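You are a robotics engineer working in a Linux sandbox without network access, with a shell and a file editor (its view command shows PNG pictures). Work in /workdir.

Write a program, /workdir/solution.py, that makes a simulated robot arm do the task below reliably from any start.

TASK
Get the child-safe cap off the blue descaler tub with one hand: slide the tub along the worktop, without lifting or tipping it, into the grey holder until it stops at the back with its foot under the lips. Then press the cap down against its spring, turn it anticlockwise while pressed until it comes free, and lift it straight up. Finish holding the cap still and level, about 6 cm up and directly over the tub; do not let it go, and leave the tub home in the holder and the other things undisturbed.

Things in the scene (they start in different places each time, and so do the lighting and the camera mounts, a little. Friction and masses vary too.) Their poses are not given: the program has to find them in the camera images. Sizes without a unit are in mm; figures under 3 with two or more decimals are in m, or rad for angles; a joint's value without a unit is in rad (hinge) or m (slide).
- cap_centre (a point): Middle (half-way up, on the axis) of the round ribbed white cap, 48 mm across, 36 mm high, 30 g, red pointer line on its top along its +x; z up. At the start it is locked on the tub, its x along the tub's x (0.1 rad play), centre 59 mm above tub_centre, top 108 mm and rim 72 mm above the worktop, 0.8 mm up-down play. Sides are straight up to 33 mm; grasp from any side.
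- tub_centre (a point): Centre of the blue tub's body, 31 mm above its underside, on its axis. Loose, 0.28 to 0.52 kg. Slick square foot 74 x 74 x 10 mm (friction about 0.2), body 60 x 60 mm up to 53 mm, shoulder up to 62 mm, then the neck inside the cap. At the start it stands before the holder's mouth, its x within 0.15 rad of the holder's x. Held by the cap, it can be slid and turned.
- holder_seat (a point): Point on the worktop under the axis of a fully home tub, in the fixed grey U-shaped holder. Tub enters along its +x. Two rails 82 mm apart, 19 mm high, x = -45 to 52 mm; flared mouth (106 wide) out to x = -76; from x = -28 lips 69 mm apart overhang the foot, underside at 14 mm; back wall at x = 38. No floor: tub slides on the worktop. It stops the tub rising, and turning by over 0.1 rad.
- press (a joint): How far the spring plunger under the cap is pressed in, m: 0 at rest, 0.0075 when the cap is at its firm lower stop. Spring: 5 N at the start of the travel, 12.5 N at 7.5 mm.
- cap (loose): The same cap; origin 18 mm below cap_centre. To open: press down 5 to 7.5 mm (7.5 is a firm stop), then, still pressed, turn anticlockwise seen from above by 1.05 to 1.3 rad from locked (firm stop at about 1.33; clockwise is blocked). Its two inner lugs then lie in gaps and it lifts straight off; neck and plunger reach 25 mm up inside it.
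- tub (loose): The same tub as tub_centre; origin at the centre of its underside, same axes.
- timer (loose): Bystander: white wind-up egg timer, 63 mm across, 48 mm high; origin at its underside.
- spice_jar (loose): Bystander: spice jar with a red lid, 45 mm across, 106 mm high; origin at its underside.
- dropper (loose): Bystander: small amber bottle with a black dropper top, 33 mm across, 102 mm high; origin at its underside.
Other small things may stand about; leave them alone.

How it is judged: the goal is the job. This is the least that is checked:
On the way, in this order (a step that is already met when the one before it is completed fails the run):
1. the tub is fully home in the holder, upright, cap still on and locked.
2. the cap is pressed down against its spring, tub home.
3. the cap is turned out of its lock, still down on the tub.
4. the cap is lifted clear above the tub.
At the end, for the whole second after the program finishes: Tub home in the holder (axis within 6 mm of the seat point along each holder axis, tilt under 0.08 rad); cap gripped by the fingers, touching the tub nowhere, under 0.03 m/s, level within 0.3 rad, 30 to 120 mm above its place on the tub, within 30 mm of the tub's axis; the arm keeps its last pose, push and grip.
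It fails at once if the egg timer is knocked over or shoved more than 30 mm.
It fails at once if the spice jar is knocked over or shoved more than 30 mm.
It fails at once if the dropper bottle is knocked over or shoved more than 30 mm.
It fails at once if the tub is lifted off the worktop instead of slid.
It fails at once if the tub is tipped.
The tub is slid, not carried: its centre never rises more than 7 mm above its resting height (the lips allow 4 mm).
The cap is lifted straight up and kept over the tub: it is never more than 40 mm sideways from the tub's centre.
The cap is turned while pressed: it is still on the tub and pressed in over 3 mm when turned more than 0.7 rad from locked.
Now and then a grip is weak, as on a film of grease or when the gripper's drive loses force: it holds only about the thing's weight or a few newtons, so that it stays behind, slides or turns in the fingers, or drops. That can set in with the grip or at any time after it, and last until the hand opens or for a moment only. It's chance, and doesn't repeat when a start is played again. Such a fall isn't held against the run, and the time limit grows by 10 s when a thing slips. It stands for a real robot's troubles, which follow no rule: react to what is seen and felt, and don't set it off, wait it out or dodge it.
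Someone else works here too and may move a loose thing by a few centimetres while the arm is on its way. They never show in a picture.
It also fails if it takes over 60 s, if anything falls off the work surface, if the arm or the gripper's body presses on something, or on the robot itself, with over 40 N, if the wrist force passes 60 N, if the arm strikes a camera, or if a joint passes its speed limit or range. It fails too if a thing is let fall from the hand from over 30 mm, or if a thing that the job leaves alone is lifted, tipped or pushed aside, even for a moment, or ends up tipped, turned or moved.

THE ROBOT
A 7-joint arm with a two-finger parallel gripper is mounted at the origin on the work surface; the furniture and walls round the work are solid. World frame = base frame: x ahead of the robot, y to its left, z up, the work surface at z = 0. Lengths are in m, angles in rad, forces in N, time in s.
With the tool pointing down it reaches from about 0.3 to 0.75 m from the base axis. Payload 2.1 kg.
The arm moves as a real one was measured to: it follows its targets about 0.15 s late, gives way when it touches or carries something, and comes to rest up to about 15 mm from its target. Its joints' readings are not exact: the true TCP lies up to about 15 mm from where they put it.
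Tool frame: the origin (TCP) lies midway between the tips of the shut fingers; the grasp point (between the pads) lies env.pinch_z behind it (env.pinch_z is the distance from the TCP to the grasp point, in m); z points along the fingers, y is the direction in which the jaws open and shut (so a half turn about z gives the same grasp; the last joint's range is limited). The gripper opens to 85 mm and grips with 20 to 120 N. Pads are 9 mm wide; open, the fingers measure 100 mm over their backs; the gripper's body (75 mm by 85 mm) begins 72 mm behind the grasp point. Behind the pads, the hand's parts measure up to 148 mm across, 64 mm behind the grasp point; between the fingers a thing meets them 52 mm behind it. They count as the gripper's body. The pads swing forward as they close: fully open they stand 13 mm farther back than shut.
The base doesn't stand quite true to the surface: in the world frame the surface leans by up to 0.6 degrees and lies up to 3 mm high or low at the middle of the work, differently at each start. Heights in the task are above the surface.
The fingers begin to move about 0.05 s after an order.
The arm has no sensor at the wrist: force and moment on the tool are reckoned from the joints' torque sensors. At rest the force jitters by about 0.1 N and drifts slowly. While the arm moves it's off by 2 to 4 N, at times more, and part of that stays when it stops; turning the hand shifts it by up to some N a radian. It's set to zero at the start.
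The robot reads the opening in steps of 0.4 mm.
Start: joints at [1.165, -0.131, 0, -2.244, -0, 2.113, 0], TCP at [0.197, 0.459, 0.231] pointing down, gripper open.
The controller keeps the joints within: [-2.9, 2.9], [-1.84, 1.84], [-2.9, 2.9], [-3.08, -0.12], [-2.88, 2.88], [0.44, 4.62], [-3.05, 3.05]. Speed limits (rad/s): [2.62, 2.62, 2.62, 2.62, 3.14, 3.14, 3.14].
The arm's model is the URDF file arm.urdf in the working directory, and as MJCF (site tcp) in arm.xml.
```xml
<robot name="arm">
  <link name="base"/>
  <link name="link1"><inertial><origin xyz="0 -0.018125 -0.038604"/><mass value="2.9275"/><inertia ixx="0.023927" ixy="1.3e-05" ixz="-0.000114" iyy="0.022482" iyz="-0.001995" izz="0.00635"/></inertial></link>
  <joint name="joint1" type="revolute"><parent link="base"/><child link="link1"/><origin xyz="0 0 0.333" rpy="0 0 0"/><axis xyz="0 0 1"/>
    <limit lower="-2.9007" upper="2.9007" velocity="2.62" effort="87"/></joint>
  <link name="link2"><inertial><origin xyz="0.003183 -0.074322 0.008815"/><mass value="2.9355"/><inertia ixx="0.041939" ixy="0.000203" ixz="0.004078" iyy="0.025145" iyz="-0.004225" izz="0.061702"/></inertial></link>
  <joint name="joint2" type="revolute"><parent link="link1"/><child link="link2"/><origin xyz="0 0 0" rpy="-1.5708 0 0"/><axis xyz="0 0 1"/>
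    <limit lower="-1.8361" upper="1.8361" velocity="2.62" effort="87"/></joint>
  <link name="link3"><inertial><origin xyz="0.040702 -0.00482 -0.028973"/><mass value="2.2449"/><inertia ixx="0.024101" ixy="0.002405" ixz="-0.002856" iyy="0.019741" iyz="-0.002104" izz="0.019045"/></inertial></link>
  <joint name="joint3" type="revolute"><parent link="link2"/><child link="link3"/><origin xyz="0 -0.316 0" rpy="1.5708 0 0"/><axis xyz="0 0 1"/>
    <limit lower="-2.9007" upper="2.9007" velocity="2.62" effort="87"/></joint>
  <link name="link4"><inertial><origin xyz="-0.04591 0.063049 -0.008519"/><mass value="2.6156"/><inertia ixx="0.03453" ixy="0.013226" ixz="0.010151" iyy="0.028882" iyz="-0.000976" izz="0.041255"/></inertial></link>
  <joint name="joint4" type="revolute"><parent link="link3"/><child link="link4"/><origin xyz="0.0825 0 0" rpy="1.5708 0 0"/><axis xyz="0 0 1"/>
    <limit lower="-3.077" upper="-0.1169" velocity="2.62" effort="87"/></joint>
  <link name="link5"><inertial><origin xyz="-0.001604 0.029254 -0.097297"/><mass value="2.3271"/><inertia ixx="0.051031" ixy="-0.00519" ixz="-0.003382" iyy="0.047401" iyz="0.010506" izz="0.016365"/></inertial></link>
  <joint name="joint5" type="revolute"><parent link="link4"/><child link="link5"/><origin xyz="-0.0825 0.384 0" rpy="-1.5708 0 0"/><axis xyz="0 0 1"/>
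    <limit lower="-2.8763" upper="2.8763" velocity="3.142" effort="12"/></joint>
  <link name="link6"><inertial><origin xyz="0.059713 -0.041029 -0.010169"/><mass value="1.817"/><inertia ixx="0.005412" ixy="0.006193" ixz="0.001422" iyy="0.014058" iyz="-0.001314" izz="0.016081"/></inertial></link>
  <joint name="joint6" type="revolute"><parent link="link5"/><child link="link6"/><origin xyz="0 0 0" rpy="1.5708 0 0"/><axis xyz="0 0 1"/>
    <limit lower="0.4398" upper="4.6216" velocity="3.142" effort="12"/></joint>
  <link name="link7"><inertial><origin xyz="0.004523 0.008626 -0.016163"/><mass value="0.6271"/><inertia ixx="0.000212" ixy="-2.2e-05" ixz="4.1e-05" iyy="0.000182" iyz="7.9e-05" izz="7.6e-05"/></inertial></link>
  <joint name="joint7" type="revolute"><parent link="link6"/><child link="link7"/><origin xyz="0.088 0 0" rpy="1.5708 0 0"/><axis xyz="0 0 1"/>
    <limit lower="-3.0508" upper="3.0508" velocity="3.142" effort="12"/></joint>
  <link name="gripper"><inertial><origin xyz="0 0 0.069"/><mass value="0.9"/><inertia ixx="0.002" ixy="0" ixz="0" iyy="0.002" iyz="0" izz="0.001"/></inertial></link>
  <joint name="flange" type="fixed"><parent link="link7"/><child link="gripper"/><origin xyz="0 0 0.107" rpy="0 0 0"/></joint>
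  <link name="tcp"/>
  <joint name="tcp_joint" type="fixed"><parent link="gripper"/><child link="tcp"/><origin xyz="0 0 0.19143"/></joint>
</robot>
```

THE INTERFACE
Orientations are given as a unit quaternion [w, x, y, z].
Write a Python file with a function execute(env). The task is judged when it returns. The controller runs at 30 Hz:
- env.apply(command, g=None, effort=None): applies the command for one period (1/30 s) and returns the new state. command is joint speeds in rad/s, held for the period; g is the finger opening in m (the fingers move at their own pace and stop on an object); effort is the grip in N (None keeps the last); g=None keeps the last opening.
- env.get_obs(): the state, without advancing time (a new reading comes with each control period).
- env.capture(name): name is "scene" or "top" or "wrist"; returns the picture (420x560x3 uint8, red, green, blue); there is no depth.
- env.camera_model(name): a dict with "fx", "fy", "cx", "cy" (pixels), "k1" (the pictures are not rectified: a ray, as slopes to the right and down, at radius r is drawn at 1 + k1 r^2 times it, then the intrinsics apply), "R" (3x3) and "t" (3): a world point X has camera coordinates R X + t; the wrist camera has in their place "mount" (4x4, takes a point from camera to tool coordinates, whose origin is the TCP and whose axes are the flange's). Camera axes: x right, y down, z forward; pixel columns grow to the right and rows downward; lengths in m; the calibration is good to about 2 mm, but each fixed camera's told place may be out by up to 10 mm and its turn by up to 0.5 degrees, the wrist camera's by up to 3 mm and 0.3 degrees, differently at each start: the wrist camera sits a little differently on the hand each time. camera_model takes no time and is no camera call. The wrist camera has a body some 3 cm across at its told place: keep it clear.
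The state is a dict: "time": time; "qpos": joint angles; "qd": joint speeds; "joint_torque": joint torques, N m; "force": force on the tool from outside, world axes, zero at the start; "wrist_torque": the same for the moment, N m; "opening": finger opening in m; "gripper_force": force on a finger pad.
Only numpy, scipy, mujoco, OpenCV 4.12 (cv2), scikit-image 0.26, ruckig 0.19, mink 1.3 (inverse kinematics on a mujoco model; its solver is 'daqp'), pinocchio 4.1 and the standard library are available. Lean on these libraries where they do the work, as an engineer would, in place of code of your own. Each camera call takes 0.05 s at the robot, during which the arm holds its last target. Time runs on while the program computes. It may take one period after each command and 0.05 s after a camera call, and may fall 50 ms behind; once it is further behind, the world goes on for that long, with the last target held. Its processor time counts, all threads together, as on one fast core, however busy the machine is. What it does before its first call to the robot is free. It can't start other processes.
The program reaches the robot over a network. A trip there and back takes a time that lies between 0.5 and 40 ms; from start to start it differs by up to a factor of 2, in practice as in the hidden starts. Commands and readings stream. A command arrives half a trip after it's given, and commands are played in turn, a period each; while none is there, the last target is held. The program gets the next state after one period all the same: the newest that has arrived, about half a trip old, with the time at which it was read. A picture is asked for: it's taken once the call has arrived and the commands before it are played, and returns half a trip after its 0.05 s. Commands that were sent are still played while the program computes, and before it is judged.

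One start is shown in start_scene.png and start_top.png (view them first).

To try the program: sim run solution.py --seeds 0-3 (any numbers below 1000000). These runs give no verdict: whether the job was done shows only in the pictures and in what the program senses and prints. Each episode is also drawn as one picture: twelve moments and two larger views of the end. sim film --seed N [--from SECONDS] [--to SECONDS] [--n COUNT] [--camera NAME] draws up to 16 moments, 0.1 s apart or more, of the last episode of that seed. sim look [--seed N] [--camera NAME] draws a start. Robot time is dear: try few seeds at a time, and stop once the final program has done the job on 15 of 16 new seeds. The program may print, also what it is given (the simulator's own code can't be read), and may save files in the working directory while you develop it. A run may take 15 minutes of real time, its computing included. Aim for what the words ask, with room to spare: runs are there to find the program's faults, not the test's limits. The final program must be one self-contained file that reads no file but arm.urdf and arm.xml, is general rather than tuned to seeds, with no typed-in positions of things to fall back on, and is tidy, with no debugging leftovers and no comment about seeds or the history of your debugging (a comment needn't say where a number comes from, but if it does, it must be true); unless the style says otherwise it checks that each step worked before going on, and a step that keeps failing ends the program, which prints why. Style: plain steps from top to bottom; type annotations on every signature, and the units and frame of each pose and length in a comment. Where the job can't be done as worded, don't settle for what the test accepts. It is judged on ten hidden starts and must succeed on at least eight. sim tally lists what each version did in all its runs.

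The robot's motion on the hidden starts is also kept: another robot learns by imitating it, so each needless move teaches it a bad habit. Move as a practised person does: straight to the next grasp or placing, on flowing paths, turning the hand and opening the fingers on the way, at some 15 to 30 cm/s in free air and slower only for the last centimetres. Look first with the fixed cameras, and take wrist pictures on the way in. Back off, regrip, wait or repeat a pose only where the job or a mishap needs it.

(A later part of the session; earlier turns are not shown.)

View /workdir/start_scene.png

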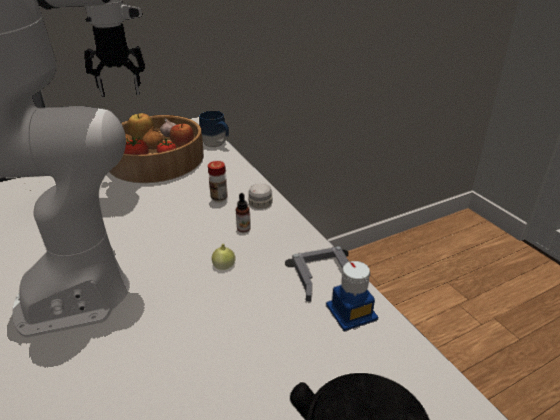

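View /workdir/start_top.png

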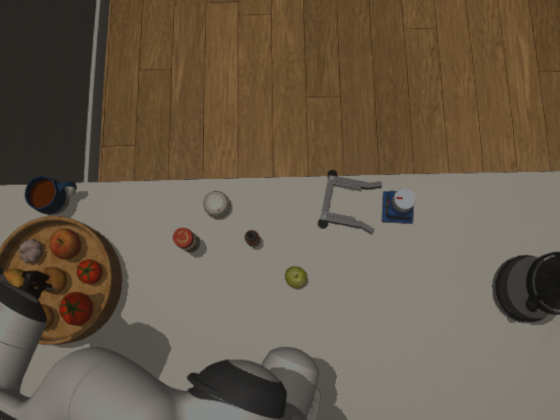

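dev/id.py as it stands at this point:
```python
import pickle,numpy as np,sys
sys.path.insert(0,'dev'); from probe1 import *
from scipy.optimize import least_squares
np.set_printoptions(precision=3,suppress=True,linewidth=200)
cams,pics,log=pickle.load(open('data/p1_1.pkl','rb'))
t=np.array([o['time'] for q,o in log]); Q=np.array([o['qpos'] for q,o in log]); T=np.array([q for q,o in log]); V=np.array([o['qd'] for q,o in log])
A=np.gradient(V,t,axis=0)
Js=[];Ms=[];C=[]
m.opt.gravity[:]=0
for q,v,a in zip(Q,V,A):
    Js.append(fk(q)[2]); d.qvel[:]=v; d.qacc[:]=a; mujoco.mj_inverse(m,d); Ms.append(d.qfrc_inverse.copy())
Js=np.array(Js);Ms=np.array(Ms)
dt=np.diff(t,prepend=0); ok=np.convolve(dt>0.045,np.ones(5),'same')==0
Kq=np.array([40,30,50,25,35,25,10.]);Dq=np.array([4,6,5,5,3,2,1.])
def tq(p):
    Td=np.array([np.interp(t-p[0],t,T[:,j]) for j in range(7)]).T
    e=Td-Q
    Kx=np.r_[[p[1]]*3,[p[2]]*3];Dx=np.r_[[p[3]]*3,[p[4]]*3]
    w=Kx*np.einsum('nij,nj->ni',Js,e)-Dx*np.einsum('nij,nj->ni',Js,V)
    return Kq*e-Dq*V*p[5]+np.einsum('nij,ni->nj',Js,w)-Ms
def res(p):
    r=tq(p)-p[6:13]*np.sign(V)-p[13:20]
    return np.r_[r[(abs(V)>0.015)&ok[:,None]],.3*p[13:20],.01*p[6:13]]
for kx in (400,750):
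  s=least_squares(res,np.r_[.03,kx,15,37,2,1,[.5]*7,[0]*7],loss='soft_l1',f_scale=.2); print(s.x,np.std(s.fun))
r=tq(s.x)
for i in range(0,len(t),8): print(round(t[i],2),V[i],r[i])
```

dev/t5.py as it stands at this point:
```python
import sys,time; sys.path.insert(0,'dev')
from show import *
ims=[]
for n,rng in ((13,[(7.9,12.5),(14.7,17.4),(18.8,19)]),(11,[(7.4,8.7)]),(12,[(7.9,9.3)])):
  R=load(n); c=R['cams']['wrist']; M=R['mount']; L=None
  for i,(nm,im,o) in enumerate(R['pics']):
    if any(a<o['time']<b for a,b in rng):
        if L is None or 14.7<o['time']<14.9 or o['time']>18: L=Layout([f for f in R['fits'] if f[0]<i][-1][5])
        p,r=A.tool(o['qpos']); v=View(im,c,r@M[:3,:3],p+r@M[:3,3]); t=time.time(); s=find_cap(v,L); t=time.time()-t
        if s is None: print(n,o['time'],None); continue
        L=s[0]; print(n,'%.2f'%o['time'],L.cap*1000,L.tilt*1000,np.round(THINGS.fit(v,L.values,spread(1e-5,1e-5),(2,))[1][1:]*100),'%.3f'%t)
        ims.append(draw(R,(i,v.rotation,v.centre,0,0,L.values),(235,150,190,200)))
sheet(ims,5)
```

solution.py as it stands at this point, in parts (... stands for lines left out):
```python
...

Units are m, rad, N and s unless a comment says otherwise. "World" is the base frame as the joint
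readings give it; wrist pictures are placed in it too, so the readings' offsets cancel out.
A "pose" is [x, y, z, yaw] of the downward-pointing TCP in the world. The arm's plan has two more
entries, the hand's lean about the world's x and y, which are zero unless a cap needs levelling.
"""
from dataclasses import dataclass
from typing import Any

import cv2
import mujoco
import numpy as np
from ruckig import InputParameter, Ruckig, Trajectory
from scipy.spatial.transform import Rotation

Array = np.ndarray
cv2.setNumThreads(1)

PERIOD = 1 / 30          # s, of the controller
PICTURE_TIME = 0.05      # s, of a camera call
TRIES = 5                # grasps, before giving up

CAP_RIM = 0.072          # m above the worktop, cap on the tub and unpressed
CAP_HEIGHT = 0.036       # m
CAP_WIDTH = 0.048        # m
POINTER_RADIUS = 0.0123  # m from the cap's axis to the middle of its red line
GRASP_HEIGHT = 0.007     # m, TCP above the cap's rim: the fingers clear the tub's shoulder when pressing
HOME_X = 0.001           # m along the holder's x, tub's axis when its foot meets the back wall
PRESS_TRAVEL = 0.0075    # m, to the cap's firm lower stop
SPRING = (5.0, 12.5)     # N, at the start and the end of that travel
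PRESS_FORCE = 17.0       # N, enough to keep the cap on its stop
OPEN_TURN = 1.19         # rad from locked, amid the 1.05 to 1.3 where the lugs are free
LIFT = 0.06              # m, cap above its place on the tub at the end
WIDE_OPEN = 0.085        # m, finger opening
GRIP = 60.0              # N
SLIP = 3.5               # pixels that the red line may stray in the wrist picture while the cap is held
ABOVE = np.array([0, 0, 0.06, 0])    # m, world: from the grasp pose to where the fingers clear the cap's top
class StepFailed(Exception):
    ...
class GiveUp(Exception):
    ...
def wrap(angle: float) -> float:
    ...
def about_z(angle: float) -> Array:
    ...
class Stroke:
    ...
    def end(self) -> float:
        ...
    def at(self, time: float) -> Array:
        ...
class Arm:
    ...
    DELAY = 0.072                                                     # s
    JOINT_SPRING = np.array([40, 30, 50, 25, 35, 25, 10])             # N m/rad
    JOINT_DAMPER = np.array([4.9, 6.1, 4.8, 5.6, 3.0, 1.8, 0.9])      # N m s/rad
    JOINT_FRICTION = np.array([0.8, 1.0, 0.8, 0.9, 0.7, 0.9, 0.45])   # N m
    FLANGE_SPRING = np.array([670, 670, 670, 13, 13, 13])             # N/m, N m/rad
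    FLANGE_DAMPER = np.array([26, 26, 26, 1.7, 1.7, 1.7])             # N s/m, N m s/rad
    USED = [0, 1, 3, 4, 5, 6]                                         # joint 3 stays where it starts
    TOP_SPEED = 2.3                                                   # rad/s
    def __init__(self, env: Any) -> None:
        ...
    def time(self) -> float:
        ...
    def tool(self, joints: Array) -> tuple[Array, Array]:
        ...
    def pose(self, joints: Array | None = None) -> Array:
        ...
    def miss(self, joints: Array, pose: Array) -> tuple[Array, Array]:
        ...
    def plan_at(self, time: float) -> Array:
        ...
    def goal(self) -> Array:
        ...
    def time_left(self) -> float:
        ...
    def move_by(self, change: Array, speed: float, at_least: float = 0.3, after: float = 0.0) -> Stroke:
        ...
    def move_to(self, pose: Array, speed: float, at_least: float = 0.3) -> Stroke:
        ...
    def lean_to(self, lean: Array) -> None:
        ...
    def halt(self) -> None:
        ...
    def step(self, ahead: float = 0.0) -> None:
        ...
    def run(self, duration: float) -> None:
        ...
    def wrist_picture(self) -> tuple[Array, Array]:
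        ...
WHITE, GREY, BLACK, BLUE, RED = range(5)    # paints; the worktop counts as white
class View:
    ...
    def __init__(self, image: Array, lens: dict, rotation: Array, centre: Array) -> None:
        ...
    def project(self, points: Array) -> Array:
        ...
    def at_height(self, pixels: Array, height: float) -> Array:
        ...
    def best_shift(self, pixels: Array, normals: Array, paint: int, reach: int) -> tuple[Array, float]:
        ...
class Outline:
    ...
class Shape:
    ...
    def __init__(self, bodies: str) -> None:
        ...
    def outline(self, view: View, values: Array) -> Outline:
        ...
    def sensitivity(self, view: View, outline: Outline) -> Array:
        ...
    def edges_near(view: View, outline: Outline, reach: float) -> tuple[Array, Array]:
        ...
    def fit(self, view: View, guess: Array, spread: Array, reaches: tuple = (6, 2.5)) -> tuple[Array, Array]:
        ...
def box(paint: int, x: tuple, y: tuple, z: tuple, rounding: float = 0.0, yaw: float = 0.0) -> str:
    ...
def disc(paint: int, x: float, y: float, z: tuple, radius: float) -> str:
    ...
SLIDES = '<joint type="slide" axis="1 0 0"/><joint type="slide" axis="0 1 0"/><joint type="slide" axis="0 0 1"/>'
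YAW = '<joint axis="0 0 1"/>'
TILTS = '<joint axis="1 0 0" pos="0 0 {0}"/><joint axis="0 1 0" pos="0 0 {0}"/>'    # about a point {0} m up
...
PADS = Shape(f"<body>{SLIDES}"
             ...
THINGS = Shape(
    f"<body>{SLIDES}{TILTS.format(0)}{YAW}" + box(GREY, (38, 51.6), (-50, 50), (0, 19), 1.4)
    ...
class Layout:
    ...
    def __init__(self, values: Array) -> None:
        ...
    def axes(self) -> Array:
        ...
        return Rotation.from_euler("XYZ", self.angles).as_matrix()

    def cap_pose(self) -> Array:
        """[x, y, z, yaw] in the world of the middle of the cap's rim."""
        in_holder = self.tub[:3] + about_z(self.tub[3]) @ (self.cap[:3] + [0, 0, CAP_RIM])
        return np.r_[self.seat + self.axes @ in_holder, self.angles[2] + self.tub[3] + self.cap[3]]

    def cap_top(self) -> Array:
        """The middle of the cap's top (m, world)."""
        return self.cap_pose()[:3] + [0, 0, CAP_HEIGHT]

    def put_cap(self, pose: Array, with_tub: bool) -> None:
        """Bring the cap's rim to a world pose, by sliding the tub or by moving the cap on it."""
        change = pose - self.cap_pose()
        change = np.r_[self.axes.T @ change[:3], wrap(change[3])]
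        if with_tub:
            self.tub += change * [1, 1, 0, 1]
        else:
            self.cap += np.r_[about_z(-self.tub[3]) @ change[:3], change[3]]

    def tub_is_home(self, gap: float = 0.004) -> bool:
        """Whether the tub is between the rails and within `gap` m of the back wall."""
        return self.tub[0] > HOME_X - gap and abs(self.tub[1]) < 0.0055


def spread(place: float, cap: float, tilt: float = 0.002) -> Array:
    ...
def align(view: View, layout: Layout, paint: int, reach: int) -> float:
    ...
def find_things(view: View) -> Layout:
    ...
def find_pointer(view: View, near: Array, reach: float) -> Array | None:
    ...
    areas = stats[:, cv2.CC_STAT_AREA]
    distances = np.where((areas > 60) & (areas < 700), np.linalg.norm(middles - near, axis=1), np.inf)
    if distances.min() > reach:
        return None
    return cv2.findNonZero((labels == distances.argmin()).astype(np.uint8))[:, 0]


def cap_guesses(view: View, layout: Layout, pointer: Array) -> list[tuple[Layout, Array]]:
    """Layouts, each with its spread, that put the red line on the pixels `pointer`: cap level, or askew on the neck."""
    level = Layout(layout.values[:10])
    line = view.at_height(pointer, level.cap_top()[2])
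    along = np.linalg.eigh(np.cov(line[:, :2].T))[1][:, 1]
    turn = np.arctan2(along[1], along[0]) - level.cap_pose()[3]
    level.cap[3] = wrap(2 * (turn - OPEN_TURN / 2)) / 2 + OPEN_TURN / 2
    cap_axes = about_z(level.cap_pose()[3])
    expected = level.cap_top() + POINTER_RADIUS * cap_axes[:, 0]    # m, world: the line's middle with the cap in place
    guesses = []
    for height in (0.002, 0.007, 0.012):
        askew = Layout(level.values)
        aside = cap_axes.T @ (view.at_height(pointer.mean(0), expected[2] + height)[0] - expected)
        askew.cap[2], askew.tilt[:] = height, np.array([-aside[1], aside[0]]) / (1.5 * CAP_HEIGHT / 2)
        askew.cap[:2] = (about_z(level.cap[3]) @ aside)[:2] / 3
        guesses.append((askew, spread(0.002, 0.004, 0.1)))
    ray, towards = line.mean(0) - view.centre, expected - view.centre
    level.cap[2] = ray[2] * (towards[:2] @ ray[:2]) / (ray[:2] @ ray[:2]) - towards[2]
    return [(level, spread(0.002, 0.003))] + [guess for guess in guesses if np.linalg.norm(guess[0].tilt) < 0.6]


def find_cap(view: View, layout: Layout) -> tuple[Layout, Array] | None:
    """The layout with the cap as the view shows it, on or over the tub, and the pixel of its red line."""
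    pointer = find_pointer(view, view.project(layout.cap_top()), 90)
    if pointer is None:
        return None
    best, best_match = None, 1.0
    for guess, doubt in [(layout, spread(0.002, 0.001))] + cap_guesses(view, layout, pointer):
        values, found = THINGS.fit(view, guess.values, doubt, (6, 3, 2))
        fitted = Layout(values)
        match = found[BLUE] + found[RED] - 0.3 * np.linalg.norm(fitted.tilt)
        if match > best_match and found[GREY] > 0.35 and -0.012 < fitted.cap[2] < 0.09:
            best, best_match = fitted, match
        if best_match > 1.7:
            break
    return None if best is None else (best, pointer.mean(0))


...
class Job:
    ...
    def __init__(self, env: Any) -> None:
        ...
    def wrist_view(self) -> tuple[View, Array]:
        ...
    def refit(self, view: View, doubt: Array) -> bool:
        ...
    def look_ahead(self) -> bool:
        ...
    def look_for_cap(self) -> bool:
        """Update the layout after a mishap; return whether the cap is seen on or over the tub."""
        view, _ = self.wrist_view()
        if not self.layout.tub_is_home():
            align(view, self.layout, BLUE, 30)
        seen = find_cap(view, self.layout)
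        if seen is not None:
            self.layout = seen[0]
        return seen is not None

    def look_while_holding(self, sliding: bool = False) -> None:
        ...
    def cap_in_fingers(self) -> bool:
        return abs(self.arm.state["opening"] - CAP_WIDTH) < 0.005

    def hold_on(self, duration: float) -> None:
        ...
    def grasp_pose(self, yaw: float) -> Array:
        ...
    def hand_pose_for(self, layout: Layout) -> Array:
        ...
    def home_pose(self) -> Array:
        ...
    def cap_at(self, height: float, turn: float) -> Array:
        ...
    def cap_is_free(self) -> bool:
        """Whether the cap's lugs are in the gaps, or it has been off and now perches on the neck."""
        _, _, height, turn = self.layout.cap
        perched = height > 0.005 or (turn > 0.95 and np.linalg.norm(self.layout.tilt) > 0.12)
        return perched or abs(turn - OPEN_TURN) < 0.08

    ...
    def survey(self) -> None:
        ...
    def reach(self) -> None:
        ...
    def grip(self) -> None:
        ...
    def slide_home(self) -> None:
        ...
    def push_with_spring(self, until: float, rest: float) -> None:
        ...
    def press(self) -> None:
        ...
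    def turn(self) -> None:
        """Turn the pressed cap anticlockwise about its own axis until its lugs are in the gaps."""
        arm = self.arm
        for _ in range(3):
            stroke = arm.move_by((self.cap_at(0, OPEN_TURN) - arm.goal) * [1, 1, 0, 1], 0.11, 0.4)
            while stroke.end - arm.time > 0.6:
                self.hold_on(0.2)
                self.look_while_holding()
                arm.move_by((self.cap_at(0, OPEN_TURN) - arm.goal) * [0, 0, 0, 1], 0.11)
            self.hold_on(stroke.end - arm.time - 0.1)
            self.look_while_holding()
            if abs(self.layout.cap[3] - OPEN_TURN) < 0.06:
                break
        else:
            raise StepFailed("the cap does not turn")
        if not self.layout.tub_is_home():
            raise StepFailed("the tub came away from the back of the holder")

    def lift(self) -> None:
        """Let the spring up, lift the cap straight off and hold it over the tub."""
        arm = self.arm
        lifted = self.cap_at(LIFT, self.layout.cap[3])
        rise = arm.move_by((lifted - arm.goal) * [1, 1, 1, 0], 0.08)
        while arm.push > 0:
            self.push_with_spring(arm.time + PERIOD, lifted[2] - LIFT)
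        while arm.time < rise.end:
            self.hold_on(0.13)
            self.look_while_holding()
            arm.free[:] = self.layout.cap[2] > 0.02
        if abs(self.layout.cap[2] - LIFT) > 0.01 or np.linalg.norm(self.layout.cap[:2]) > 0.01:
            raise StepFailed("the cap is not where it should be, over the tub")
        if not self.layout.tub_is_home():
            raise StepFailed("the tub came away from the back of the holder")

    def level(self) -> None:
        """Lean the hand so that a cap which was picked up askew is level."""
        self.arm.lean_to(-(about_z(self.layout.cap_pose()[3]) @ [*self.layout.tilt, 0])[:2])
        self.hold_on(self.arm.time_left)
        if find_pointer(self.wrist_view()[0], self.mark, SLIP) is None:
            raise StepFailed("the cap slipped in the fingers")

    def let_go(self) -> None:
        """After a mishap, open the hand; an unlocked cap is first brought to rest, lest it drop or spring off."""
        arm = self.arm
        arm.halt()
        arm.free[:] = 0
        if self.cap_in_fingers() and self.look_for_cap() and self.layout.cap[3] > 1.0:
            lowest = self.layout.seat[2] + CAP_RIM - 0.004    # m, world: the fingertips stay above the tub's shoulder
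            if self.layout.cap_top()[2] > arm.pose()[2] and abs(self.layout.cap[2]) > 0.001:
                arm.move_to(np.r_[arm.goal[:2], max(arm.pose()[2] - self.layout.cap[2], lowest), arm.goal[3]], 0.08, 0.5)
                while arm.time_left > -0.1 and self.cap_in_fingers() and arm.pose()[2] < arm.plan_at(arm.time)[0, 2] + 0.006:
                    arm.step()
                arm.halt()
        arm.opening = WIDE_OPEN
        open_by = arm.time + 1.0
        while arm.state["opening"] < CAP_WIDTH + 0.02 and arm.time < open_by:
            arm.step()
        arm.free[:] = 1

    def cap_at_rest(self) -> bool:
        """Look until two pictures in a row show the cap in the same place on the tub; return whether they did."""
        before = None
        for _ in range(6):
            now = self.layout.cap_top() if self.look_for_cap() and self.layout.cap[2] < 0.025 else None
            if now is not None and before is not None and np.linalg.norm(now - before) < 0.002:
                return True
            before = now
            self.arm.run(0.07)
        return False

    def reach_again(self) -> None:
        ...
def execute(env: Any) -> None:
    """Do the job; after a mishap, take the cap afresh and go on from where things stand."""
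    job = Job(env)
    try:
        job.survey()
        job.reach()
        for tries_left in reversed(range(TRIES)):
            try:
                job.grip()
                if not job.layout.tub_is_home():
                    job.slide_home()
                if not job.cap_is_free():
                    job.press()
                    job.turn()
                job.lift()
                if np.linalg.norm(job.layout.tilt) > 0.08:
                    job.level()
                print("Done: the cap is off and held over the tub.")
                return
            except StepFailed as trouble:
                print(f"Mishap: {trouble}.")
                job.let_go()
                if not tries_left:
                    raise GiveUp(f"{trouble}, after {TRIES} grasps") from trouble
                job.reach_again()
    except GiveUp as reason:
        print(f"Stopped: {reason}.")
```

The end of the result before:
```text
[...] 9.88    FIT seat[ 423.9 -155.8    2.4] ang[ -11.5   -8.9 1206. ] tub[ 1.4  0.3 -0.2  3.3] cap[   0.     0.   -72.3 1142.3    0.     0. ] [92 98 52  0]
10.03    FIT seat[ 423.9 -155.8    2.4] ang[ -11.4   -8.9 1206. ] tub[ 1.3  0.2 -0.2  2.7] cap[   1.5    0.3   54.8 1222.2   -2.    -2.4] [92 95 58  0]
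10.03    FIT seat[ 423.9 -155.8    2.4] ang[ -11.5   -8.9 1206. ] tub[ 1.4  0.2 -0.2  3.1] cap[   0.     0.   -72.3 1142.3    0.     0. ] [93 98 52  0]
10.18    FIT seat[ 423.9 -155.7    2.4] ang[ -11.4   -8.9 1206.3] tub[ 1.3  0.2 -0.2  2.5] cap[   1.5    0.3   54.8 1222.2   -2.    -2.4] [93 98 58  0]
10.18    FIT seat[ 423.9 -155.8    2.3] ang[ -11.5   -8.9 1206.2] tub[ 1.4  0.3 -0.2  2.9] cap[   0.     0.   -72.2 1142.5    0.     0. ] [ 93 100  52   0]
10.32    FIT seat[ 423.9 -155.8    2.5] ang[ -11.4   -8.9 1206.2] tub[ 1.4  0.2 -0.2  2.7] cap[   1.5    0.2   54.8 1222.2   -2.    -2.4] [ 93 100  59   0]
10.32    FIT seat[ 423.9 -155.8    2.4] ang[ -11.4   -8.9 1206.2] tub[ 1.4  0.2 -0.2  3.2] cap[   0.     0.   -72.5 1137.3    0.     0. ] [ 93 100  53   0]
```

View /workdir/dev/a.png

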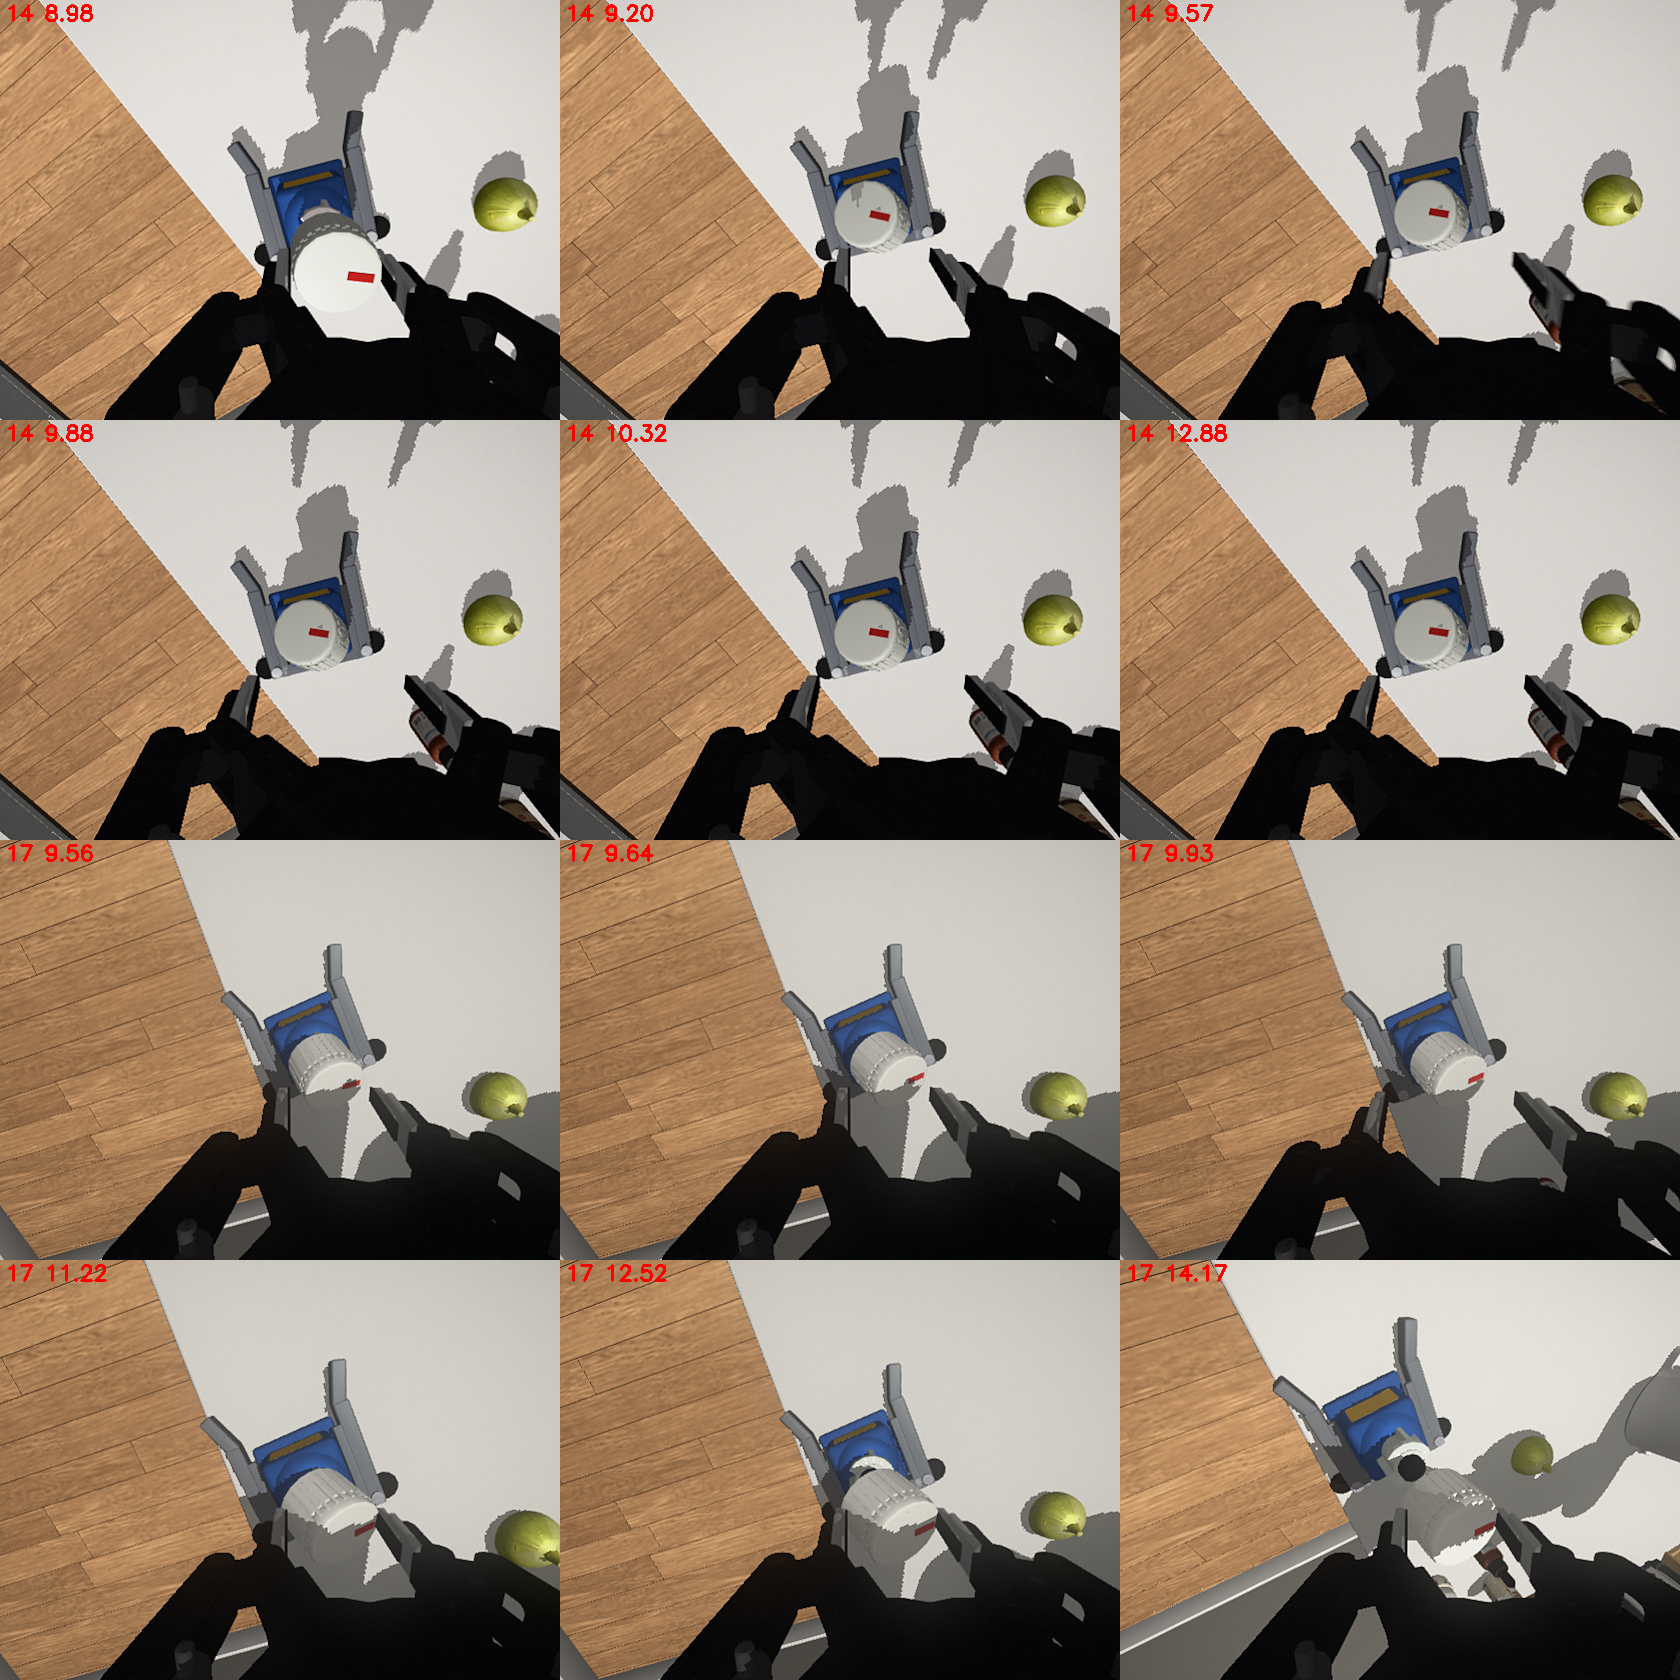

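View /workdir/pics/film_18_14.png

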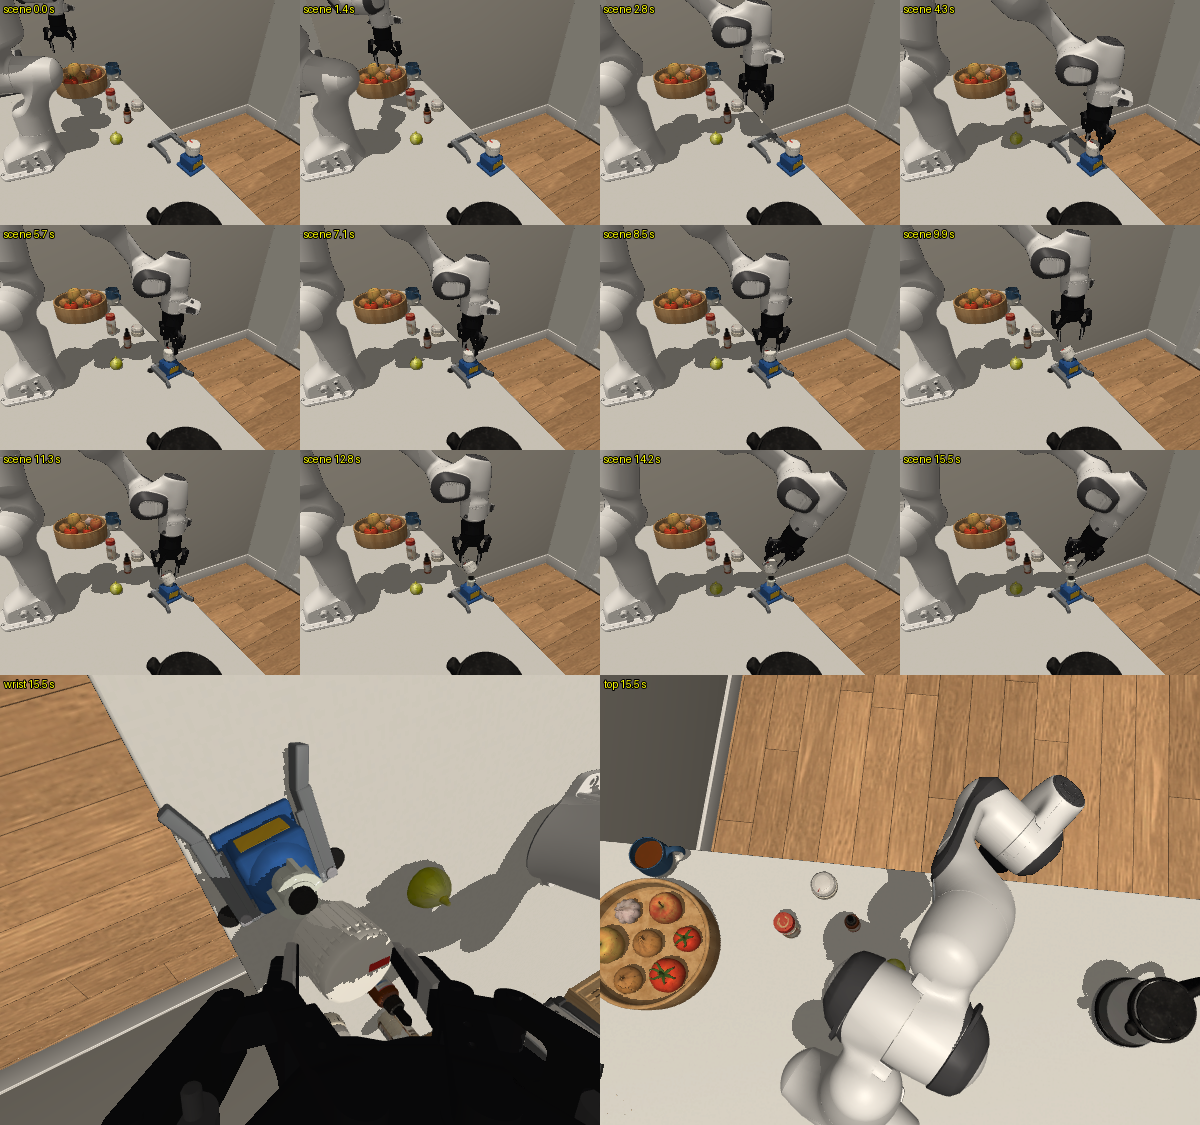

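```bash
cd /workdir; python - <<'E'
s=open('solution.py').read()
def rep(a,b):
    global s
    assert s.count(a)==1,a
    s=s.replace(a,b)
rep("from scipy.spatial","from scipy.optimize import least_squares\nfrom scipy.spatial")
rep("POINTER_RADIUS = 0.0123   # m from the cap's axis to the middle of its red line\n","POINTER = np.array([[0.0053, 0, 0.019], [0.0192, 0, 0.019]])    # m from the cap's centre: the ends of its red line\n")
rep('''    def cap_top(self) -> Array:
        """The middle of the cap's top (m, world)."""
        return self.cap_pose()[:3] + [0, 0, CAP_HEIGHT]
''','''    def cap_axes(self) -> Array:
        """The cap's rotation matrix in the world."""
        return self.axes @ Rotation.from_euler("ZXY", [self.tub[3] + self.cap[3], *self.tilt]).as_matrix()

    def pointer_ends(self) -> Array:
        """The inner and outer end of the cap's red line (m, world)."""
        return self.cap_pose()[:3] + self.axes[:, 2] * CAP_HEIGHT / 2 + POINTER @ self.cap_axes().T
''')
rep('''of the middle of the cap's rim."""''','''of the middle of the cap's rim, were the cap level about its centre."""''')
a=s.index("def cap_guesses"); b=s.index("def find_cap")
s=s[:a]+'''def cap_guesses(view: View, layout: Layout, pointer: Array) -> Iterator[tuple[Layout, Array]]:
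    """Layouts, each with its spread: the cap as it was, then level or askew with its red line on the pixels `pointer`."""
    middle, across = pointer.mean(0), np.linalg.eigh(np.cov(pointer.T))[1][:, 0]

    def placed(height: float, turn: float, tilt: Array) -> Layout:
        guess = Layout(layout.values)
        sway = about_z(turn) @ [tilt[1], -tilt[0], 0] * 0.014    # m: a cap askew on the neck leans out of its axis
        guess.cap[:], guess.tilt[:] = [sway[0], sway[1], height, turn], tilt
        return guess

    def solved(make: Callable[[Array], Layout], start: list) -> Layout:
        def misfit(unknowns: Array) -> Array:
            inner, outer = view.project(make(unknowns).pointer_ends())
            return np.r_[(inner + outer) / 2 - middle, (outer - inner) @ across]
        return make(least_squares(misfit, start, x_scale="jac", max_nfev=6).x)

    yield layout, spread(0.002, 0.001)
    yield solved(lambda x: placed(x[1], x[0], np.zeros(2)), [layout.cap[3], 0]), spread(0.002, 0.003)
    for height in (0.0, 0.006, 0.012, 0.018):
        yield solved(lambda x: placed(height, x[0], x[1:]), [layout.cap[3], 0, 0]), spread(0.002, 0.004, 0.1)


'''+s[b:]
rep("from typing import Any","from typing import Any, Callable, Iterator")
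rep("view.project(layout.cap_top()), 90)","view.project(layout.pointer_ends().mean(0)), 110)")
rep("[(layout, spread(0.002, 0.001))] + cap_guesses","cap_guesses")
rep("match = found[BLUE] + found[RED] - 0.3 * np.linalg.norm(fitted.tilt)","match = found[BLUE] + found[RED] - min(np.linalg.norm(fitted.tilt), 0.1)")
rep("now = self.layout.cap_top() if","now = self.layout.pointer_ends()[1] if")
rep("if self.layout.cap_top()[2] > arm.pose()[2] and abs(self.layout.cap[2]) > 0.001:","if self.layout.cap_pose()[2] + CAP_HEIGHT > arm.pose()[2] and abs(self.layout.cap[2]) > 0.001:")
rep('''        return abs(self.arm.state["opening"] - CAP_WIDTH) < 0.005
''','''        """Whether the opening fits the cap, which is wider between the pads when askew."""
        return -0.005 < self.arm.state["opening"] - CAP_WIDTH < 0.012
''')
rep('''        while arm.push > 0:
''','''        if self.layout.cap_is_askew():    # it leaves the plunger along its own axis
            aside = 0.025 * self.layout.cap_axes()[:2, 2]    # m, world
            arm.move_by(aside, 0.08, 0.7)
            arm.move_by(-aside, 0.08, 0.5, after=rise.progress.duration - 0.5)
        while arm.push > 0:
''')
rep('''        if not self.layout.tub_is_home():
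            raise StepFailed("the tub came away from the back of the holder")

    def level''','''        if not self.layout.tub_is_home(gap=0.006):
            raise StepFailed("the tub came away from the back of the holder")

    def level''')
rep("self.arm.lean_to(-(about_z(self.layout.cap_pose()[3]) @ [*self.layout.tilt, 0])[:2])",
    "self.arm.lean_to(Rotation.align_vectors(self.layout.axes[:, 2], self.layout.cap_axes()[:, 2])[0].as_rotvec()[:2])")
rep("if np.linalg.norm(job.layout.tilt) > 0.08:","if job.layout.cap_is_askew():")
rep("(turn > 0.95 and np.linalg.norm(self.layout.tilt) > 0.12)","(turn > 0.95 and self.layout.cap_is_askew())")
rep('''    def tub_is_home(''','''    def cap_is_askew(self) -> bool:
        return np.linalg.norm(self.tilt) > 0.11

    def tub_is_home(''')
open('solution.py','w').write(s)
s=open('dev/t5.py').read()
s=s.replace("((13,[(7.9,12.5),(14.7,17.4),(18.8,19)]),(11,[(7.4,8.7)]),(12,[(7.9,9.3)]))","((13,[(7.9,8.1),(9,12.5),(14.7,17.4)]),(11,[(7.4,8.7)]),(12,[(7.9,9.3)]),(14,[(9.1,9.8)]),(17,[(9.5,11.3)]))")
open('dev/t5.py','w').write(s)
E
python dev/t5.py
```

View /workdir/dev/a.png

```text
13 7.94 [   1.     0.6   -8.5 1189.7] [ 0.  -0.3] [ 86.  93.  82. 100.] 0.024
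13 8.03 [   1.     0.7   -8.8 1190.5] [ 0.2 -0.6] [ 85.  90.  82. 100.] 0.024
13 8.34 [  -0.3    0.2   23.3 1015.4] [ 0.1 -0.1] [81. 45. 82. 74.] 0.086
13 9.46 [  -2.1   -0.7   -0.8 1102.1] [-113.8 -190.2] [ 83.  94.  88. 100.] 0.065
13 9.78 [  -2.1   -0.9   -0.1 1111.8] [-143.3 -118.9] [ 90.  73.  89. 100.] 0.066
13 10.89 [  -2.4   -0.4    0.6 1101.8] [-143.1 -118.6] [ 83.  85.  80. 100.] 0.024
13 11.28 [  -2.1    1.    -1.3 1041.6] [-134.5  -78.5] [ 90.  79.  80. 100.] 0.064
13 11.60 [  -0.8   -0.1   -0.6 1081.8] [-0.1  0.3] [ 91.  45.  88. 100.] 0.045
13 12.48 [  -1.    -0.3   -0.8 1070.4] [0.  0.2] [ 89.  94.  83. 100.] 0.024
13 14.86 [  -0.4    0.3   44.4 1209.6] [-0.   0.1] [ 85.  98.  77. 100.] 0.044
13 15.07 [   0.4    1.1    2.1 1260.3] [-20.3  22.7] [ 87. 100.  87.  79.] 0.108
13 15.16 [   1.2   -2.9   -1.  1230. ] [ 171.8 -173.7] [ 85.  97.  88. 100.] 0.066
13 16.04 [   1.2   -3.    -1.1 1235.1] [ 171.9 -173.7] [ 85.  92.  86. 100.] 0.024
13 17.29 [   2.2   -2.4   -1.8 1298.2] [ 171.5 -173.7] [ 82.  87.  85. 100.] 0.024
13 18.82 [   0.5   -0.6   59.3 1105.2] [ 0.1 -0. ] [82. 95. 72. 47.] 0.044
11 7.49 [  2.2  -1.   -7.6 495.1] [-0.1 -0. ] [ 80.  94.  79. 100.] 0.023
11 7.58 [ -0.1   0.4  -0.7 567.3] [-36.  -66.8] [ 81.  91.  84. 100.] 0.063
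11 7.86 [  1.3  -0.8  -4.  587.1] [-0.2 -0.3] [ 88.  98.  87. 100.] 0.046
11 8.61 [  1.5  -0.9  -4.5 572.6] [-0.2 -0.5] [ 87.  65.  84. 100.] 0.024
12 8.04 [   0.     1.     1.3 1081.8] [-0.1 -0. ] [ 91.  66.  70. 100.] 0.045
12 8.32 [  -0.4   -0.9    0.5 1092.4] [-0.2 -0.3] [ 94.  90.  83. 100.] 0.024
12 9.28 [  -0.9   -1.5    0.7 1100.1] [-0.1  0. ] [ 93.  76.  85. 100.] 0.024
Traceback (most recent call last):
  File "<stdin>", line 7, in <module>
  File "<stdin>", line 4, in rep
AssertionError: POINTER_RADIUS = 0.0123   # m from the cap's axis to the middle of its red line
```

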